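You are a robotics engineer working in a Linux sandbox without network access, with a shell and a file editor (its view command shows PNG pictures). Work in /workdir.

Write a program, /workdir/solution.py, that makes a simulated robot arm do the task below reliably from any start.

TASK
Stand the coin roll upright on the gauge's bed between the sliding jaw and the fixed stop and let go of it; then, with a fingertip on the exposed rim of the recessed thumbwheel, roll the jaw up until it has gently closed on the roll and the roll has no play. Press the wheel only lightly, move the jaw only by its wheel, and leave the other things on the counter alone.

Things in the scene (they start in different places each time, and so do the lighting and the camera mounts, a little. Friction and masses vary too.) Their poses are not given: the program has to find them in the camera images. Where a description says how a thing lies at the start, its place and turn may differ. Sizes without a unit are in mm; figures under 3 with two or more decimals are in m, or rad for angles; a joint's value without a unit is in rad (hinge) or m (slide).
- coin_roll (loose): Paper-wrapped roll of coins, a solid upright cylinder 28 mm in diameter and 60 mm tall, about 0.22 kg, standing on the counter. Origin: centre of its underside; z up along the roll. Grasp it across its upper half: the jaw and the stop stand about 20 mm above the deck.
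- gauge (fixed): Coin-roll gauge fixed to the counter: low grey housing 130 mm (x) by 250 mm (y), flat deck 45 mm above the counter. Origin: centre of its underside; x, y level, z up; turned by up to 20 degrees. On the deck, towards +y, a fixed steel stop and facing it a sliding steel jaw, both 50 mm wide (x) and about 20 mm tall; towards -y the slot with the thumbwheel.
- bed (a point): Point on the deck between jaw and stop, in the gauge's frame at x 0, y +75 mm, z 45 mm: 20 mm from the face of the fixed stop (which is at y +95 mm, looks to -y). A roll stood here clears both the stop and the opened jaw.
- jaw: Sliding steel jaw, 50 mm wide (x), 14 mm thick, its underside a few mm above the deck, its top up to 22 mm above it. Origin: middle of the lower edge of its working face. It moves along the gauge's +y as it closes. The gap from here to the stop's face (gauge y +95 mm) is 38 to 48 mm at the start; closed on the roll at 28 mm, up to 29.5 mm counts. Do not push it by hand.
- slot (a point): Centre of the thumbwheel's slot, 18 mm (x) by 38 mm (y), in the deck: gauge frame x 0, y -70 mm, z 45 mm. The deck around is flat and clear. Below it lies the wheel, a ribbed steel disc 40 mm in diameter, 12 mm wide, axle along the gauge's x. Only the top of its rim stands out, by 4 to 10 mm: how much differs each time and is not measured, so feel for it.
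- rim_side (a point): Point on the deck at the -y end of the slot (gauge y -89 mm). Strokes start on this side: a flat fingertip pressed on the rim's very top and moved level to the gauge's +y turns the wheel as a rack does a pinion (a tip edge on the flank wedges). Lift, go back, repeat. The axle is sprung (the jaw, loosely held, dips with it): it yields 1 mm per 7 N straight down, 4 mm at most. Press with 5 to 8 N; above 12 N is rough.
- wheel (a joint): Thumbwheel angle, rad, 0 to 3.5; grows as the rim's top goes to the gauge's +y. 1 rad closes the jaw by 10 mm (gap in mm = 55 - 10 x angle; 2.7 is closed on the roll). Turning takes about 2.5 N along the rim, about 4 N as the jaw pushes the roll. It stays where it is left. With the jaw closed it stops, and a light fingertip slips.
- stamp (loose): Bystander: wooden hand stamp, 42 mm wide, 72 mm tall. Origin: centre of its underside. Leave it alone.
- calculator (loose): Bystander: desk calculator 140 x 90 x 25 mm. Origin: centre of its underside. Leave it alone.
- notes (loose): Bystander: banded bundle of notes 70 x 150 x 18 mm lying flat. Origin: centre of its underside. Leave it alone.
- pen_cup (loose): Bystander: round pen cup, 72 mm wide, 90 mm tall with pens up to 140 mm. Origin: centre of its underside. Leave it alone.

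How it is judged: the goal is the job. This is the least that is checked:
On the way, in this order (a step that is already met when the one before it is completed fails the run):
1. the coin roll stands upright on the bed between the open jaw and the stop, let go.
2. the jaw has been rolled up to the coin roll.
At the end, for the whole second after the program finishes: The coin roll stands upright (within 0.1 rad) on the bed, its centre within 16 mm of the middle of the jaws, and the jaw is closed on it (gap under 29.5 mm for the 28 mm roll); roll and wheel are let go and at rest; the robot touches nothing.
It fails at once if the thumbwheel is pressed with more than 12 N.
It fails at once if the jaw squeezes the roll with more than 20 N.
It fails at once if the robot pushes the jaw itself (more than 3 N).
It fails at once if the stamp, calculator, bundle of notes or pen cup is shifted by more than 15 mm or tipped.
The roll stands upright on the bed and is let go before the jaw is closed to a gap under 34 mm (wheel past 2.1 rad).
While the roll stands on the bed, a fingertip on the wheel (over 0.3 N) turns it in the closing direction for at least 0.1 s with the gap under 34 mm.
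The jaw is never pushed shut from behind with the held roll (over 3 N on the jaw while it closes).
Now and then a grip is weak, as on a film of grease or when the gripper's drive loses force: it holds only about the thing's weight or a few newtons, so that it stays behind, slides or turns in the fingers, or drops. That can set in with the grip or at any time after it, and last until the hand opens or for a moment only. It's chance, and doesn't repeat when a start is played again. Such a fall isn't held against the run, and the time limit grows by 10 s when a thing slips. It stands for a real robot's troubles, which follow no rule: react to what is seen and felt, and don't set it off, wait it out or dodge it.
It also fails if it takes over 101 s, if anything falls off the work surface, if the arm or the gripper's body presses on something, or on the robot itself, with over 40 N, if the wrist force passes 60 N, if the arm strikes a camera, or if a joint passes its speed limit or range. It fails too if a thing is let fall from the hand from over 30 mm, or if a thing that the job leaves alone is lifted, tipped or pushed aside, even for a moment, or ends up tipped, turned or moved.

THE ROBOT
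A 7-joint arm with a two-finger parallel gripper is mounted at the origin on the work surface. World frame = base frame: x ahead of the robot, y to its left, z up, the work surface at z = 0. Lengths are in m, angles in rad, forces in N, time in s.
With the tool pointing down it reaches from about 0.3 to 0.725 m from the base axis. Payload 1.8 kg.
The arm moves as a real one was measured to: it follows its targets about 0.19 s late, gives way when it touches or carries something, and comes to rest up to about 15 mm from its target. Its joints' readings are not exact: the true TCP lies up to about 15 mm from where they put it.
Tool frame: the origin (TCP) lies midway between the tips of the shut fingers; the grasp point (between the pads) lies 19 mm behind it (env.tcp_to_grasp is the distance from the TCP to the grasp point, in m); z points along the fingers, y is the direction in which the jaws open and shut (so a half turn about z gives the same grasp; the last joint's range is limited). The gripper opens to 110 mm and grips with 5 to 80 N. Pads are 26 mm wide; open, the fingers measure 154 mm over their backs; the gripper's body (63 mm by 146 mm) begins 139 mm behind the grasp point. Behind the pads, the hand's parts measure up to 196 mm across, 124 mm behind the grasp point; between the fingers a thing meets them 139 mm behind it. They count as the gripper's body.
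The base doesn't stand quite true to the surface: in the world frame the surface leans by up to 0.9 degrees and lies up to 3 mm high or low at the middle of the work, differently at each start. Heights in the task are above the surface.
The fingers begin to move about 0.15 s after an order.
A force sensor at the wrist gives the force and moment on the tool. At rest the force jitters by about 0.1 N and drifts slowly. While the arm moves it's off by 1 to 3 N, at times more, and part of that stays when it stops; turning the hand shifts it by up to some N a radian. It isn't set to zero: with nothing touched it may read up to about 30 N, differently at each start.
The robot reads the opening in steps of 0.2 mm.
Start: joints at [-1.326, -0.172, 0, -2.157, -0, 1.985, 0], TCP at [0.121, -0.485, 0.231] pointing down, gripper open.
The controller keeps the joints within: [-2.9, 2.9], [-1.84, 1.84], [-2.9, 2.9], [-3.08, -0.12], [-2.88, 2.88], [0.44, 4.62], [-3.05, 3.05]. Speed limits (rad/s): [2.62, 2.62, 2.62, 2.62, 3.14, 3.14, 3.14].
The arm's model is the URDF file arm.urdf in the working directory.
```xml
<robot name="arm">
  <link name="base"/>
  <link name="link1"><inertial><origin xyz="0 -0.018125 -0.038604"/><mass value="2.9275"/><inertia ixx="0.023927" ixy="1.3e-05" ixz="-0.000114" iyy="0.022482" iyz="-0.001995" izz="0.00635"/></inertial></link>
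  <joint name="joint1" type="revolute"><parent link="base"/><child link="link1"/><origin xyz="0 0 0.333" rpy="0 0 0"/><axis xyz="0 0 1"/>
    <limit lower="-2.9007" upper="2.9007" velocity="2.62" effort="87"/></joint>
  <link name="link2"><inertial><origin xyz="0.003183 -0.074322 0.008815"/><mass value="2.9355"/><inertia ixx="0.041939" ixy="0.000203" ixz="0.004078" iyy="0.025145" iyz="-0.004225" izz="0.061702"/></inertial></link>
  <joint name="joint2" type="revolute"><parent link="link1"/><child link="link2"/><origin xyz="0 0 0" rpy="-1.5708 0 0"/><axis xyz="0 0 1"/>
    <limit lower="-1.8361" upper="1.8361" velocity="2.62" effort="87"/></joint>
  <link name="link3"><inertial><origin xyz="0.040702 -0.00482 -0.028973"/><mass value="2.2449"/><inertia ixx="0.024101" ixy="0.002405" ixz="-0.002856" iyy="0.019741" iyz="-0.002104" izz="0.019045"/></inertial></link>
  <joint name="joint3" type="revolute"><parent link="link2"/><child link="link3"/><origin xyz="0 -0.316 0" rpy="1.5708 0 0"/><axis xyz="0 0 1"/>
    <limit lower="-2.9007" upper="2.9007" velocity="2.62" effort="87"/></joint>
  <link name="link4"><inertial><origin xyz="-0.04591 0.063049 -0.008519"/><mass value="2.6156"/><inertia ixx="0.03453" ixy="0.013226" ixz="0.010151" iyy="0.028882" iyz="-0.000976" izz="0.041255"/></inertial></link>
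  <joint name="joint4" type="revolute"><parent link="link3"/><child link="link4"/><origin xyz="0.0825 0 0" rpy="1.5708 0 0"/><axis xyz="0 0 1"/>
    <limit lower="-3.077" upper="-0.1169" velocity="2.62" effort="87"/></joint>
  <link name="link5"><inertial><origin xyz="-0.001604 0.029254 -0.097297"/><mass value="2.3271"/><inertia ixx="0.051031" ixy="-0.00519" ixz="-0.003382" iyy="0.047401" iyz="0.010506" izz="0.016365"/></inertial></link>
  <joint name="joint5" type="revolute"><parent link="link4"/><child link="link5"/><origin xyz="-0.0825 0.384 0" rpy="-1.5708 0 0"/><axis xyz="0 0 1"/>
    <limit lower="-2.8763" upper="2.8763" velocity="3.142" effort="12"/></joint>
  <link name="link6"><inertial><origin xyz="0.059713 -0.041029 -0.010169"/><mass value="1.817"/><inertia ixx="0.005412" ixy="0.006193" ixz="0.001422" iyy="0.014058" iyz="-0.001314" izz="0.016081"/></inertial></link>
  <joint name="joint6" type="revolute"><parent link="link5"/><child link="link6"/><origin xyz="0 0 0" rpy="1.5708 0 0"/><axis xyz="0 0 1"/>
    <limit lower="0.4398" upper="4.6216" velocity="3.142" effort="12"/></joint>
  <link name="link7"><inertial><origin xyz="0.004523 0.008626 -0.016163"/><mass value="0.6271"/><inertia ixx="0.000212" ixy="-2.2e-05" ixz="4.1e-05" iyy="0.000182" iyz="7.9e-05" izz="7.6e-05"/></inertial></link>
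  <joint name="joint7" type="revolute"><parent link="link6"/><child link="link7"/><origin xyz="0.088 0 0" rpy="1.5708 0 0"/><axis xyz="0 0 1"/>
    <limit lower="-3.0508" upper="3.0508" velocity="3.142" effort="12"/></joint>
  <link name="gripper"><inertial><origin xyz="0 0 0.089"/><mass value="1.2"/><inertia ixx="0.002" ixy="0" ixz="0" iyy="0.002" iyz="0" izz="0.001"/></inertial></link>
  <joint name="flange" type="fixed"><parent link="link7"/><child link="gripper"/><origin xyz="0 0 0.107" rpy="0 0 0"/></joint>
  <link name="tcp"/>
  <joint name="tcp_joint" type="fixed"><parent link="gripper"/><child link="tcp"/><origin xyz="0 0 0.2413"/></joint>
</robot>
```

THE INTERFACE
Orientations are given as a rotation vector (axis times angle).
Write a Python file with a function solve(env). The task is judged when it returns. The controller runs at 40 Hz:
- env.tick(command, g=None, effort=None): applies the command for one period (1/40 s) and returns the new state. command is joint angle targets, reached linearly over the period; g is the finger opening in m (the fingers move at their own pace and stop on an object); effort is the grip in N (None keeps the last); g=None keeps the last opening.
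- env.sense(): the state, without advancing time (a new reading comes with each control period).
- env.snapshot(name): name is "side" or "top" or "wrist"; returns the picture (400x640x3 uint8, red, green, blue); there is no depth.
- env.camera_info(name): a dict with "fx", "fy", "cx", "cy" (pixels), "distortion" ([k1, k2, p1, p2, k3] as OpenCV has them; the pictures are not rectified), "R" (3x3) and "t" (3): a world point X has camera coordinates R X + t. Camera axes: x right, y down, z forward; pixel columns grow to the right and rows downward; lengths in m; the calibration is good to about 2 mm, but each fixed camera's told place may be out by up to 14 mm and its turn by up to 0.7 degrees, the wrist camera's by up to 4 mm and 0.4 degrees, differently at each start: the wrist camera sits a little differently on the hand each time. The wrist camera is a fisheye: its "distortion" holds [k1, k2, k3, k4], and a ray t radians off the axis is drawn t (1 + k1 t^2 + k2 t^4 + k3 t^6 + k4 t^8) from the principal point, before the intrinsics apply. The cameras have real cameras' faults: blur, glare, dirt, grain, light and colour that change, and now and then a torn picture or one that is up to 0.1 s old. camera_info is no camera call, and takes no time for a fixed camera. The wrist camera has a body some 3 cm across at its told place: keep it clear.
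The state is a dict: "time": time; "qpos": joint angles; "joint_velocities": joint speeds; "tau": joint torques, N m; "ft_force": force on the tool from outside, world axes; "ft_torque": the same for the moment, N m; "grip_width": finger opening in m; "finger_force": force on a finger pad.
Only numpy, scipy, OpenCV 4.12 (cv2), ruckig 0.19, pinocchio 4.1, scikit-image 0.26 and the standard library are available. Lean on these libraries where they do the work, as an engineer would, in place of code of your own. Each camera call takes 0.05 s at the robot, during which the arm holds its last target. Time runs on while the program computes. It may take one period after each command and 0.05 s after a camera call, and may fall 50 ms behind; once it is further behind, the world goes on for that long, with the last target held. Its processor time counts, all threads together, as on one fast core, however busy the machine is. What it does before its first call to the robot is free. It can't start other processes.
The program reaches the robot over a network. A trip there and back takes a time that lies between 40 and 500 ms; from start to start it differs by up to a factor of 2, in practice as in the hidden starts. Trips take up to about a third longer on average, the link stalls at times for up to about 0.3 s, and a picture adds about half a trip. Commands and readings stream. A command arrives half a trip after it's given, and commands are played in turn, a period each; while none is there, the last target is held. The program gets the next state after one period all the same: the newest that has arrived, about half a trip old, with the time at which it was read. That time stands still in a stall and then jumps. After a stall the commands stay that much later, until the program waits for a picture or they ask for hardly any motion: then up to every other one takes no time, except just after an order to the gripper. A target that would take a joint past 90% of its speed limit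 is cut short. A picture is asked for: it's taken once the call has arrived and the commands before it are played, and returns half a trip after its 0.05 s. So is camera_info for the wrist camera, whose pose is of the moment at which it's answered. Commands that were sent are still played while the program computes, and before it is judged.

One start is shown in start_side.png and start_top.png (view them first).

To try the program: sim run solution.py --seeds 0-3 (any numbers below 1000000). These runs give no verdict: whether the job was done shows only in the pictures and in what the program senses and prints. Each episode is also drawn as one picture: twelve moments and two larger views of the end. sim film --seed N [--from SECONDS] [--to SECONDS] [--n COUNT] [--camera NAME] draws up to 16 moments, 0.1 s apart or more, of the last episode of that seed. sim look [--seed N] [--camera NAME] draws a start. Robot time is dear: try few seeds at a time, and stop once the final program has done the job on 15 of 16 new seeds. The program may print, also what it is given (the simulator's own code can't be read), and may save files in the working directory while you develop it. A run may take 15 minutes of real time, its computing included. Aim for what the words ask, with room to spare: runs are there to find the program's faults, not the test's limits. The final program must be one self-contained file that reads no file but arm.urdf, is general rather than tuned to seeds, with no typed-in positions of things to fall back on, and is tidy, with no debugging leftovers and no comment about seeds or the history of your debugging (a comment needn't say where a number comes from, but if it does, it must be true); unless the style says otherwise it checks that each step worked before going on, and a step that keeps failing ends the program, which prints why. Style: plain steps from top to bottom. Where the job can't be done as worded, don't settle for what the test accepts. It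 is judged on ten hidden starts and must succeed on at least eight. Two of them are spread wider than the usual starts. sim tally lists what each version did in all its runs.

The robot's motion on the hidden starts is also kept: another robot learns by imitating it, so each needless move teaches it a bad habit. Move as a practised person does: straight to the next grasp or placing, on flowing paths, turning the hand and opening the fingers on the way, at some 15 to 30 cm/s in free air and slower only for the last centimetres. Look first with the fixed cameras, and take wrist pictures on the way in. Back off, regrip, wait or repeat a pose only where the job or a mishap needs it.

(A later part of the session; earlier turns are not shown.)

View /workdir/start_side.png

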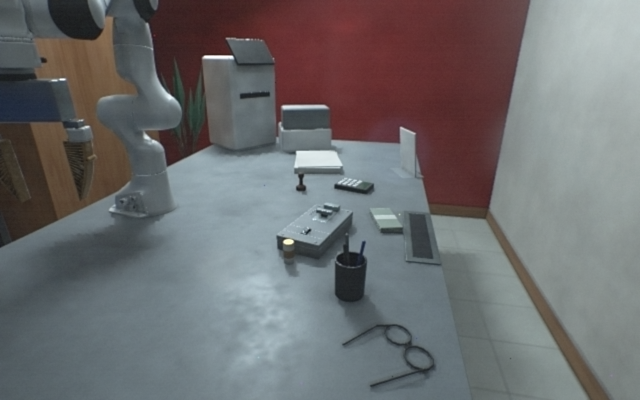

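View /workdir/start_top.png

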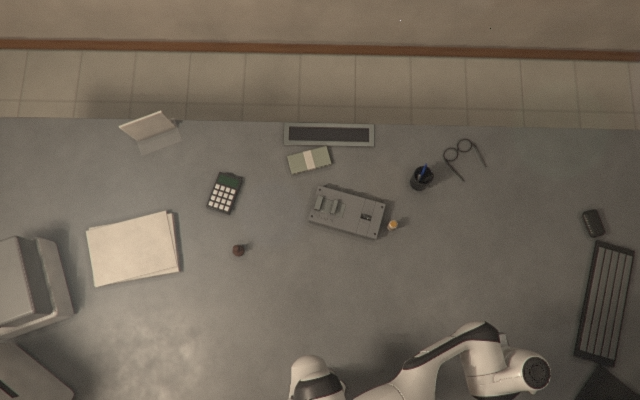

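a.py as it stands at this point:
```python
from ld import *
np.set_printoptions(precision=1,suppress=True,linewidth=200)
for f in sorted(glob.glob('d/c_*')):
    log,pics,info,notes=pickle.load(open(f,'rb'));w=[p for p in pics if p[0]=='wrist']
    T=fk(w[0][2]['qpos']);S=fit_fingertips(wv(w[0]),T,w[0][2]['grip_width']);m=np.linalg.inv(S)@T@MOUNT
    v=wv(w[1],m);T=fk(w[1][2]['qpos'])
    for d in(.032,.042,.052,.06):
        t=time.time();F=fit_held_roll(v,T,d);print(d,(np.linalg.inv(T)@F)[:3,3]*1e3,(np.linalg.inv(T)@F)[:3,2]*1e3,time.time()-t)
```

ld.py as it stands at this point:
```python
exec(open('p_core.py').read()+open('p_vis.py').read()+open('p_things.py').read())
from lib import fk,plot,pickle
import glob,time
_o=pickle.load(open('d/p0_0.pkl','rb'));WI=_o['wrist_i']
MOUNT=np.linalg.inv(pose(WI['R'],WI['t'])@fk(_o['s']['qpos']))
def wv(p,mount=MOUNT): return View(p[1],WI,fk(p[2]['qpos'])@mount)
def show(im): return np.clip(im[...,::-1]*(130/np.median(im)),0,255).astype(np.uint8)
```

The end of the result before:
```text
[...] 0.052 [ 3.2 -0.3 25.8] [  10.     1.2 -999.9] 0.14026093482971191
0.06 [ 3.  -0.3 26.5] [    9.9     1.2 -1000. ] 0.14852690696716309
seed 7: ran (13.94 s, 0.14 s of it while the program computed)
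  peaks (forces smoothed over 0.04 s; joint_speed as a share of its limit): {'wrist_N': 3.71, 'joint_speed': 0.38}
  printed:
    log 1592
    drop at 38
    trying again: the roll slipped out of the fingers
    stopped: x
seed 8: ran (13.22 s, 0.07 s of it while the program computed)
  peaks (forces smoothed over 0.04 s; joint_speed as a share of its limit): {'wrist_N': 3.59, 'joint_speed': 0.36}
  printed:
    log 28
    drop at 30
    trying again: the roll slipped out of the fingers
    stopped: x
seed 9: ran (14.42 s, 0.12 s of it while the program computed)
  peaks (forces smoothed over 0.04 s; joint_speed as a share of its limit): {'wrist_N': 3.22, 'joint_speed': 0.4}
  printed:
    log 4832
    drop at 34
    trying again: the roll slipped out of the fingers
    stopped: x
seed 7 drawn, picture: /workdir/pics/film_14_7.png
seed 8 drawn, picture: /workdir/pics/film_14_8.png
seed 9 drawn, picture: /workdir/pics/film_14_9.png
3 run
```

```bash
cd /workdir; cat > a.py <<'E'
from ld import *
A=[]
for f in sorted(glob.glob('d/f_*')):
    log,pics,info,notes=pickle.load(open(f,'rb'));w=[p for p in pics if p[0]=='wrist']
    A.append(np.hstack([show(p[1]) for p in w[1:]]))
cv2.imwrite('d/m.png',np.vstack(A))
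E
python3 a.py
```

View /workdir/d/m.png

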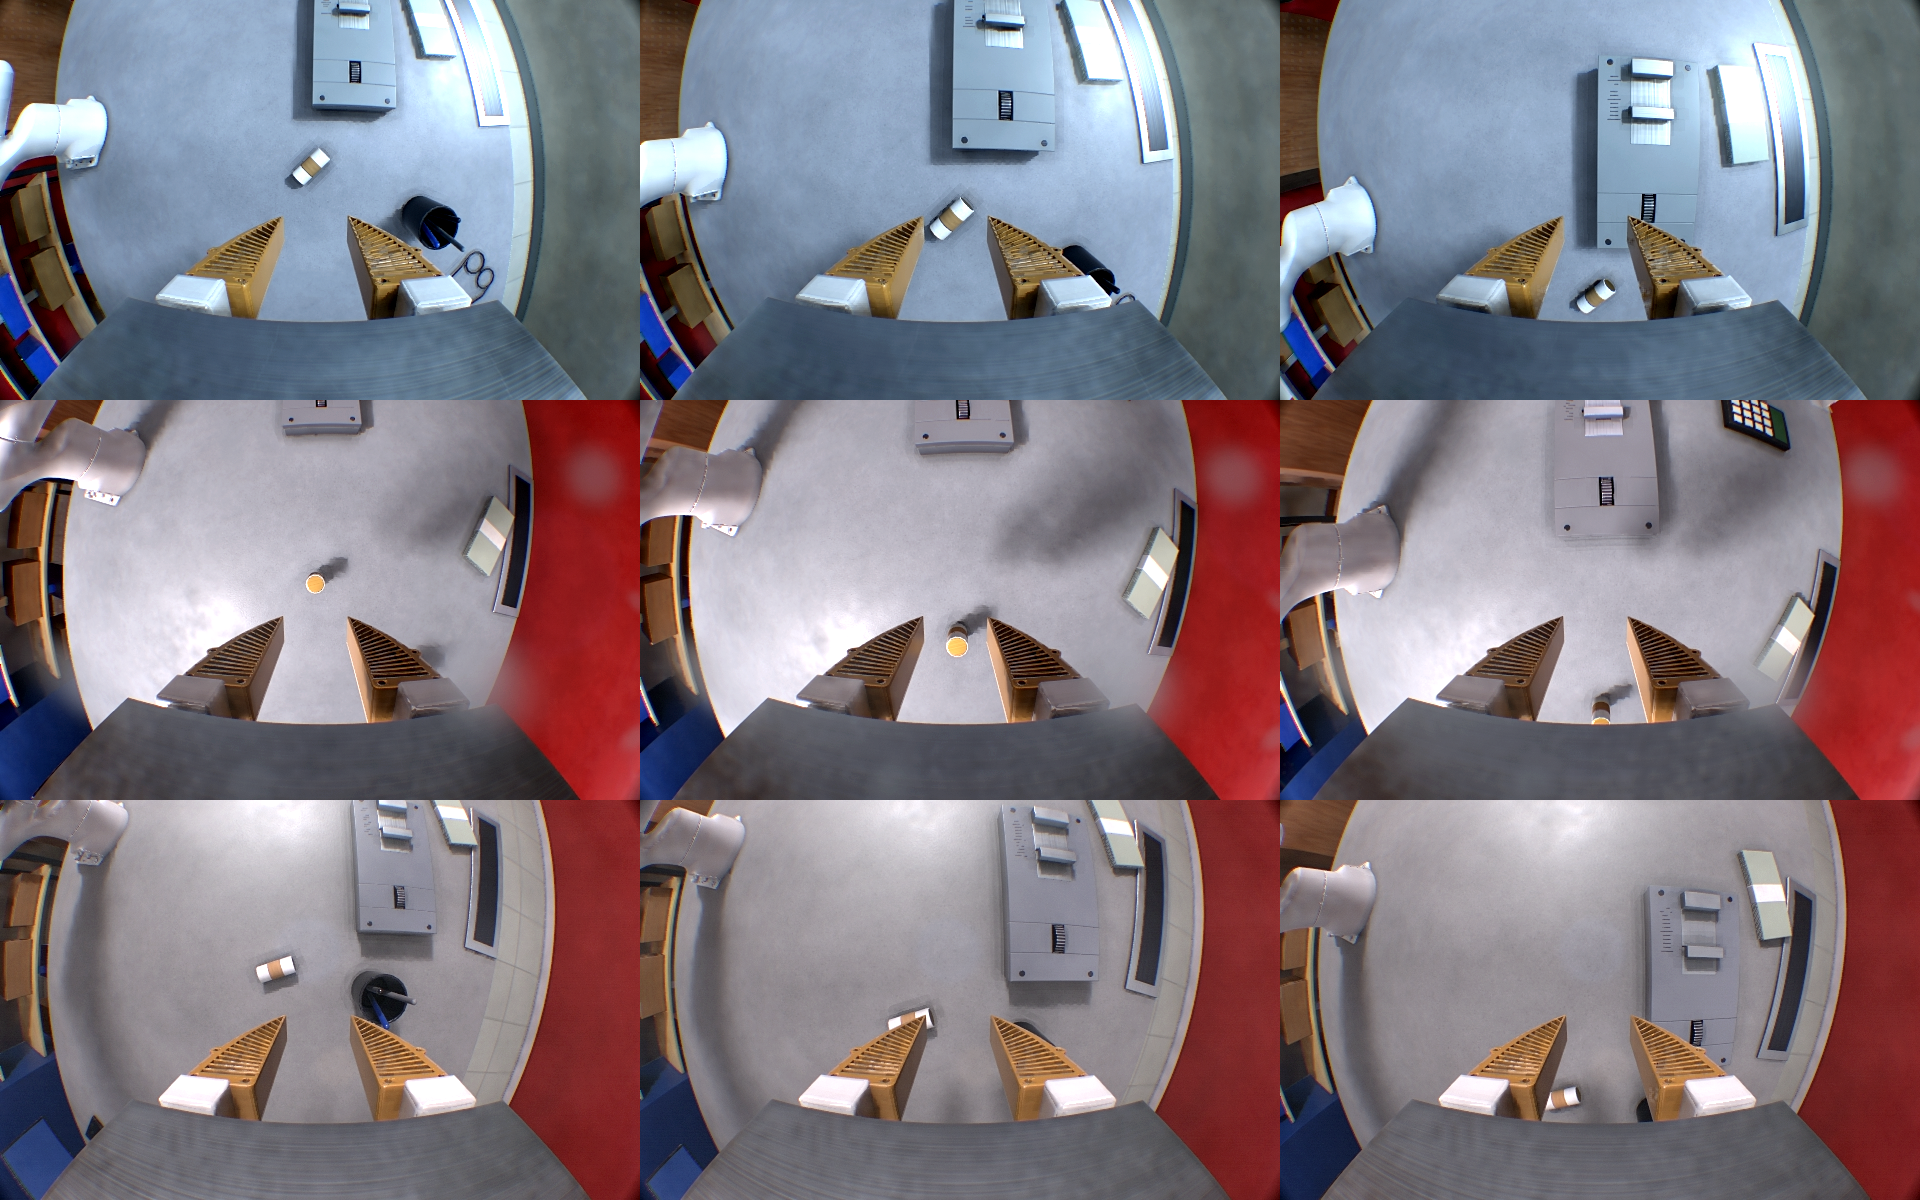

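```bash
cd /workdir; cat > a.py <<'E'
from ld import *
A=[]
for f,cs in(('d/f_1592.pkl',[(311,166),(311,218),(315,296)]),('d/f_4832.pkl',[(277,169),(272,220),(283,298)])):
    log,pics,info,notes=pickle.load(open(f,'rb'));w=[p for p in pics if p[0]=='wrist']
    A.append(np.hstack([cv2.resize(p[1][y-32:y+32,x-32:x+32,::-1],None,fx=7,fy=7,interpolation=cv2.INTER_CUBIC) for p,(x,y) in zip(w[1:],cs)]))
cv2.imwrite('d/m.png',np.vstack(A))
E
python3 a.py; mkdir -p tops; for s in $(seq 100 159); do f=$(sim look --seed $s --camera top | sed 's/picture: //'); mv $f tops/$s.png; done
cat >> p_vis.py <<'E'

def spot_cup(view, centre, reach, cell=0.004):
    """The place near centre where a round patch of the pen cup's size is darkest against all around."""
    plane = centre + grid(*(np.arange(-r, r, cell) for r in reach), 0)
    shade = blur(view.sample(view.shade, plane), 0.014 / cell)
    shifts = [np.round(turn(a)[:2, 0] * 0.07 / cell).astype(int) for a in np.arange(12) * np.pi / 6]
    score = np.sort([np.roll(shade, shift, axis=(0, 1)) for shift in shifts], axis=0)[2] - shade
    return plane[np.unravel_index(score.argmax(), score.shape)]

E
cat > b.py <<'E'
from ld import *
info=pickle.load(open('d/p0_0.pkl','rb'))['top_i'];out=[];S=[]
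for f in sorted(glob.glob('tops/*')):
    im=cv2.imread(f)[...,::-1].copy();v=View(im,info)
    G,s=search_gauge(v,np.array([.52,0,.045]),(.24,.36),np.radians(np.arange(-35,36,2.5)),.003)
    r,s2=spot_roll(v,np.array([.5,0,.06]),(.25,.5),.003);b=apply(G,[0,.05,0]);c=spot_cup(v,np.array([.56,-.1,.07]),(.26,.45))
    d=min(np.linalg.norm((np.linspace(r,b,30)-c)[:,:2],axis=1));rg=np.abs(apply(np.linalg.inv(G),r)[:2])-[.065,.125]
    S.append([s,s2,*G[:2,3],*r[:2],*c[:2],np.linalg.norm((r-c)[:2]),d,np.linalg.norm(np.maximum(rg,0)),np.linalg.norm(b[:2])])
    im=im[110:300,200:490,::-1].copy();P=lambda X:((v.project(np.array(X))-[200,110]+.5)).astype(np.int32)
    cv2.polylines(im,[P(apply(G,[[-.065,-.125,0],[.065,-.125,0],[.065,.125,0],[-.065,.125,0]]))],True,(0,0,255));cv2.circle(im,tuple(P(r)),9,(0,255,0));cv2.circle(im,tuple(P(c)),15,(255,255,0));out.append(im)
S=np.array(S);print(np.sort(S,0)[[0,1,2,30,-2,-1]].round(3))
cv2.imwrite('d/m2.png',np.vstack([np.hstack(out[i:i+6]) for i in range(0,60,6)]))
E
python3 b.py
```

View /workdir/d/m.png

View /workdir/d/m2.png

```text
[[ 5.876  0.135  0.413 -0.113  0.349 -0.422  0.44  -0.394  0.08   0.08   0.048  0.421]
 [ 7.044  0.174  0.445 -0.094  0.364 -0.416  0.444 -0.386  0.095  0.08   0.049  0.446]
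 [ 7.092  0.205  0.446 -0.092  0.37  -0.398  0.612 -0.378  0.101  0.095  0.058  0.455]
 [ 8.656  0.311  0.533  0.031  0.502 -0.287  0.684 -0.314  0.214  0.192  0.192  0.549]
 [ 9.588  0.466  0.671  0.168  0.625 -0.155  0.732  0.338  0.64   0.351  0.379  0.687]
 [ 9.605  0.477  0.677  0.174  0.634 -0.146  0.736  0.346  0.751  0.367  0.408  0.693]]
```

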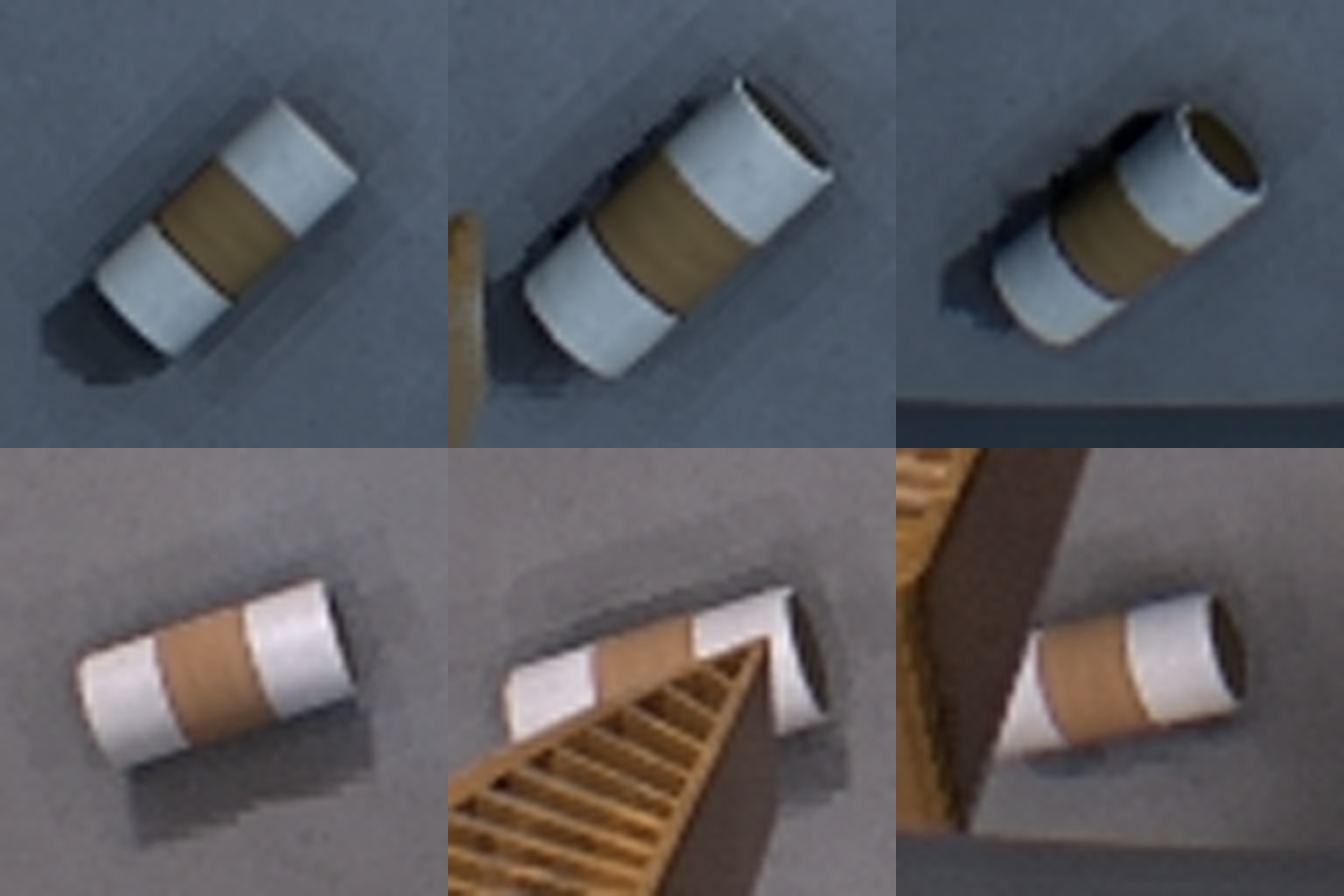

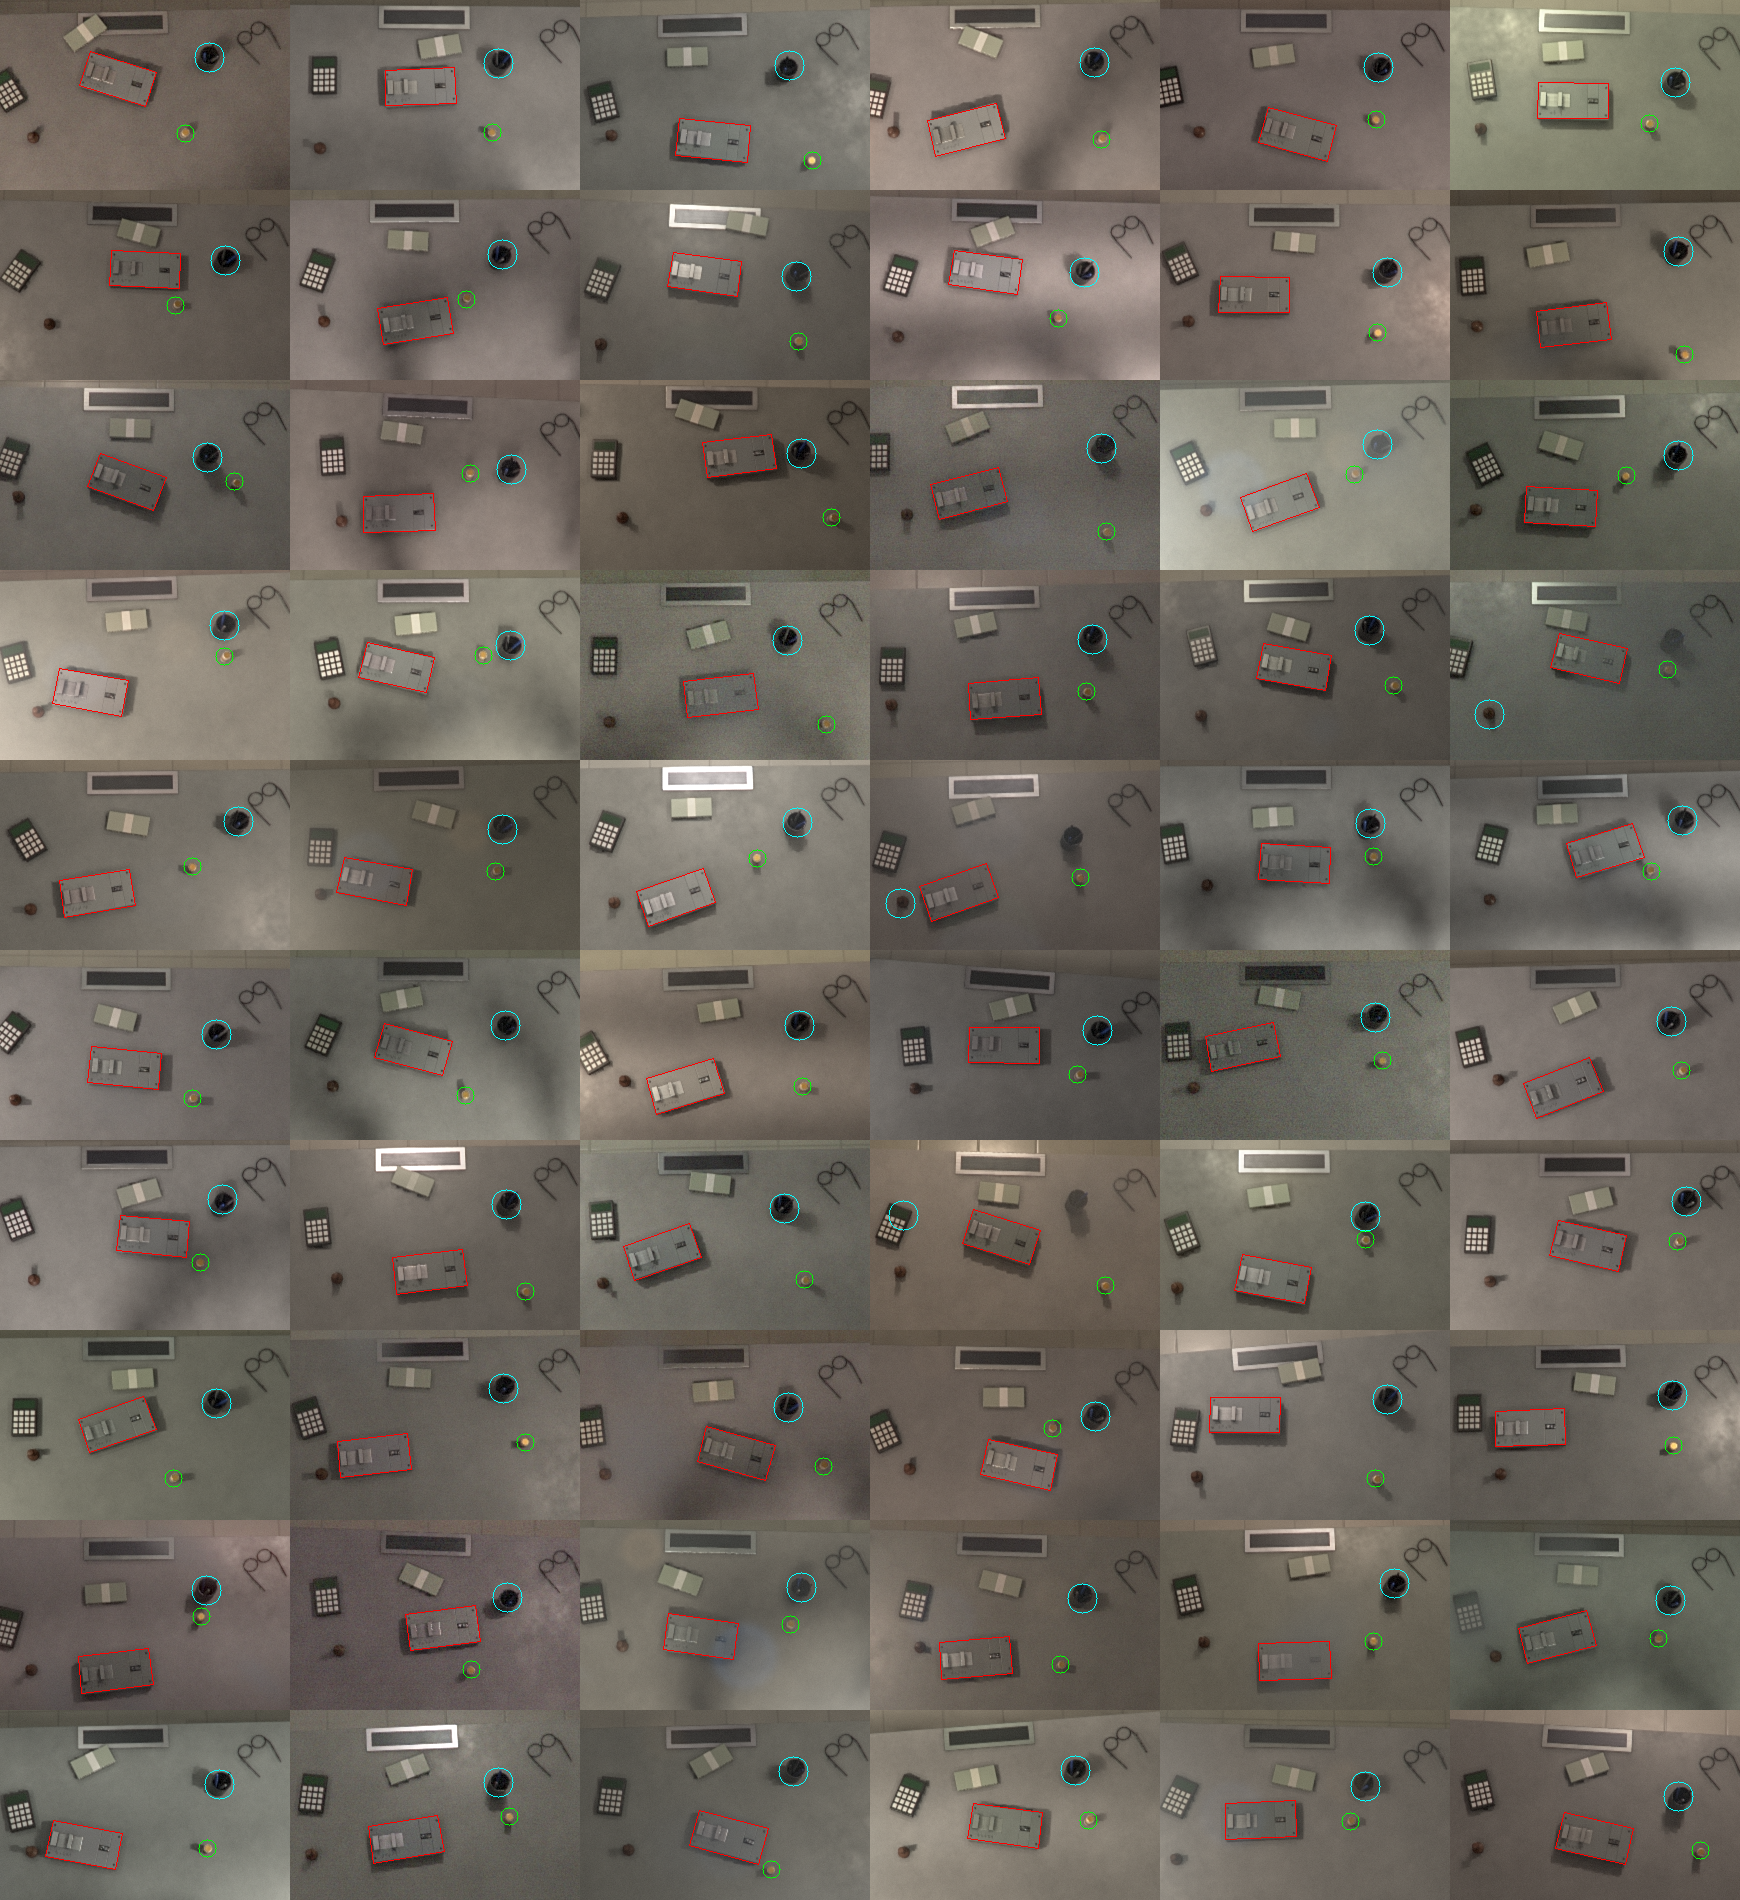

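```bash
cd /workdir; cat >> p_vis.py <<'E'

def spot_lying_roll(view, centre, reach, cell=0.0015):
    """The middle and the axis's yaw of a brown band with white ends, and how well each matches."""
    plane = centre + grid(*(np.arange(-r, r, cell) for r in np.add(reach, 0.042)), 0)
    tint, shade = view.sample(orange(view.image), plane), view.sample(view.shade, plane)
    half = round(0.042 / cell)
    patch = grid(*[np.arange(-half, half + 1) * cell] * 2, 0)
    places = plane[half:-half, half:-half]
    shown = view.shows(places, margin=10)
    best_score, best = -np.inf, None
    for yaw in np.radians(np.arange(0, 180, 5)):
        along, across, _ = np.moveaxis(np.abs(patch @ turn(yaw)), -1, 0)
        body = (along < ROLL_HEIGHT / 2) & (across < ROLL_RADIUS)
        band, ends = (cv2.matchTemplate(layer, blur((body & part).astype(np.float32), 1), cv2.TM_CCOEFF_NORMED)
                      for layer, part in ((tint, along < BAND_HALF), (shade, along > BAND_HALF)))
        score = (band + 0.5 * ends) * shown
        if score.max() > best_score:
            k = np.unravel_index(score.argmax(), score.shape)
            best_score, best = score[k], (places[k], yaw, band[k], ends[k])
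    return best

E
cat > a.py <<'E'
from ld import *
for f in sorted(glob.glob('d/f_*')):
    log,pics,info,notes=pickle.load(open(f,'rb'));w=[p for p in pics if p[0]=='wrist']
    v=wv(w[1]);c=np.r_[v.eye[:2],.02]
    t=time.time();print(f,spot_lying_roll(v,c,(.2,.2),.003),spot_lying_roll(v,c,(.04,.04)) ,spot_roll(v,c,(.2,.2),.002),time.time()-t)
for f in sorted(glob.glob('d/b_*')):
    log,pics,info,notes=pickle.load(open(f,'rb'));v=wv(pics[2]);c=np.r_[notes[0][1][:2],.02];print(spot_lying_roll(v,c,(.04,.04)))
    v=wv(pics[4]);c=np.r_[v.eye[:2],.02];print('   none',spot_lying_roll(v,c,(.25,.25),.003),spot_roll(v,c,(.25,.25),.002))
class E:
    def sense(s):return dict(qpos=np.array([-1.326,-.172,0,-2.157,0,1.985,0]),ft_force=np.zeros(3))
    def tick(s,c,**k):s.Q.append(c);return dict(qpos=s.a.q,ft_force=np.zeros(3))
for az in(-20,-40,-60):
  for off in(60,75,90):
    e=E();e.Q=[];a=e.a=Arm(e);A=np.radians(az);sp=turn(A)@[.46,0,0]
    try:
        a.move(sp+UP*.13,yaw=A+np.radians(off),tilt=-.35);a.move(sp+UP*.04,tilt=np.pi/2-.35);q=a.q;pin.forwardKinematics(a.model,a.data,q)
        print(az,off,q.round(2),np.abs(np.diff(e.Q,axis=0)).max(0).round(3)*40,[a.data.oMi[j].translation.round(2) for j in(4,5,7)])
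    except Failure as x:print(az,off,x)
E
python3 a.py
```

```text
d/f_1592.pkl (array([ 0.5191, -0.2357,  0.02  ]), np.float64(0.6108652381980153), np.float32(0.9484732), np.float32(0.58105946)) (array([ 0.5186, -0.2362,  0.02  ]), np.float64(0.6108652381980153), np.float32(0.95572674), np.float32(0.6387292)) (array([ 0.5111, -0.2447,  0.02  ]), np.float32(0.26197723)) 0.18308472633361816
d/f_28.pkl (array([ 0.4815, -0.2197,  0.02  ]), np.float64(2.792526803190927), np.float32(0.95750284), np.float32(0.12526584)) (array([ 0.514 , -0.1182,  0.02  ]), np.float64(0.2617993877991494), np.float32(0.13019872), np.float32(0.15510046)) (array([ 0.4795, -0.2197,  0.02  ]), np.float32(0.37687814)) 0.14869952201843262
d/f_4832.pkl (array([ 0.5221, -0.3156,  0.02  ]), np.float64(0.4363323129985824), np.float32(0.9607318), np.float32(0.5776991)) (array([ 0.6266, -0.2321,  0.02  ]), np.float64(1.9198621771937625), np.float32(0.22240986), np.float32(0.10369008)) (array([ 0.5251, -0.3096,  0.02  ]), np.float32(0.30045116)) 0.199876070022583
(array([ 0.6085, -0.2715,  0.02  ]), np.float64(2.181661564992912), np.float32(0.9212884), np.float32(0.10101288))
   none (array([0.7617, 0.0202, 0.02  ]), np.float64(1.3089969389957472), np.float32(0.34539992), np.float32(0.31318682)) (array([0.7567, 0.0172, 0.02  ]), np.float32(0.06319083))
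(array([ 0.4885, -0.3735,  0.02  ]), np.float64(2.530727415391778), np.float32(0.93437874), np.float32(0.11047179))
   none (array([0.7446, 0.1289, 0.02  ]), np.float64(0.8726646259971648), np.float32(0.65203834), np.float32(0.36095953)) (array([0.5576, 0.0109, 0.02  ]), np.float32(0.11988045))
(array([ 0.5455, -0.333 ,  0.02  ]), np.float64(0.3490658503988659), np.float32(0.9274831), np.float32(0.10680631))
   none (array([0.643 , 0.2773, 0.02  ]), np.float64(2.356194490192345), np.float32(0.5357683), np.float32(0.1773978)) (array([0.779 , 0.0733, 0.02  ]), np.float32(0.06535481))
(array([ 0.4795, -0.336 ,  0.02  ]), np.float64(0.3490658503988659), np.float32(0.9296984), np.float32(0.10242702))
   none (array([0.3672, 0.1416, 0.02  ]), np.float64(1.9198621771937625), np.float32(0.373727), np.float32(0.44200134)) (array([0.5322, 0.0566, 0.02  ]), np.float32(0.121067554))
-20 60 [-1.05  0.41  0.   -2.47  1.31  1.86 -2.87] [1.16 1.56 0.16 1.08 3.12 1.56 3.52] [array([ 0.1 , -0.18,  0.59]), array([ 0.19, -0.33,  0.24]), array([ 0.18, -0.37,  0.16])]
-20 75 [-1.02  0.53  0.   -2.23  1.07  1.75 -2.79] [1.   1.44 0.16 0.76 2.56 1.36 2.8 ] [array([ 0.12, -0.2 ,  0.56]), array([ 0.24, -0.38,  0.24]), array([ 0.24, -0.43,  0.16])]
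-20 90 [-0.96  0.67  0.   -1.96  0.88  1.61 -2.73] [0.92 1.44 0.16 1.   2.36 1.32 2.56] [array([ 0.15, -0.21,  0.53]), array([ 0.3 , -0.43,  0.24]), array([ 0.32, -0.46,  0.16])]
-40 60 [-1.4   0.41  0.   -2.47  1.31  1.86 -2.87] [1.16 1.56 0.16 1.08 3.12 1.56 3.52] [array([ 0.03, -0.2 ,  0.59]), array([ 0.06, -0.38,  0.24]), array([ 0.04, -0.41,  0.16])]
-40 75 [-1.37  0.53  0.   -2.23  1.07  1.75 -2.79] [1.   1.44 0.16 0.76 2.56 1.36 2.8 ] [array([ 0.05, -0.23,  0.56]), array([ 0.09, -0.44,  0.24]), array([ 0.08, -0.48,  0.16])]
-40 90 [-1.31  0.67  0.   -1.96  0.88  1.61 -2.73] [0.92 1.44 0.16 1.   2.36 1.32 2.56] [array([ 0.07, -0.25,  0.53]), array([ 0.13, -0.5 ,  0.24]), array([ 0.14, -0.55,  0.16])]
-60 60 [-1.75  0.41  0.   -2.47  1.31  1.86 -2.87] [1.16 1.56 0.16 1.08 3.12 1.56 3.52] [array([-0.04, -0.2 ,  0.59]), array([-0.07, -0.38,  0.24]), array([-0.1 , -0.4 ,  0.16])]
-60 75 [-1.72  0.53  0.   -2.23  1.07  1.75 -2.79] [1.   1.44 0.16 0.76 2.56 1.36 2.8 ] [array([-0.03, -0.23,  0.56]), array([-0.07, -0.45,  0.24]), array([-0.09, -0.48,  0.16])]
-60 90 [-1.66  0.67  0.   -1.96  0.88  1.61 -2.73] [0.92 1.44 0.16 1.   2.36 1.32 2.56] [array([-0.02, -0.26,  0.53]), array([-0.05, -0.52,  0.24]), array([-0.05, -0.56,  0.16])]
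```

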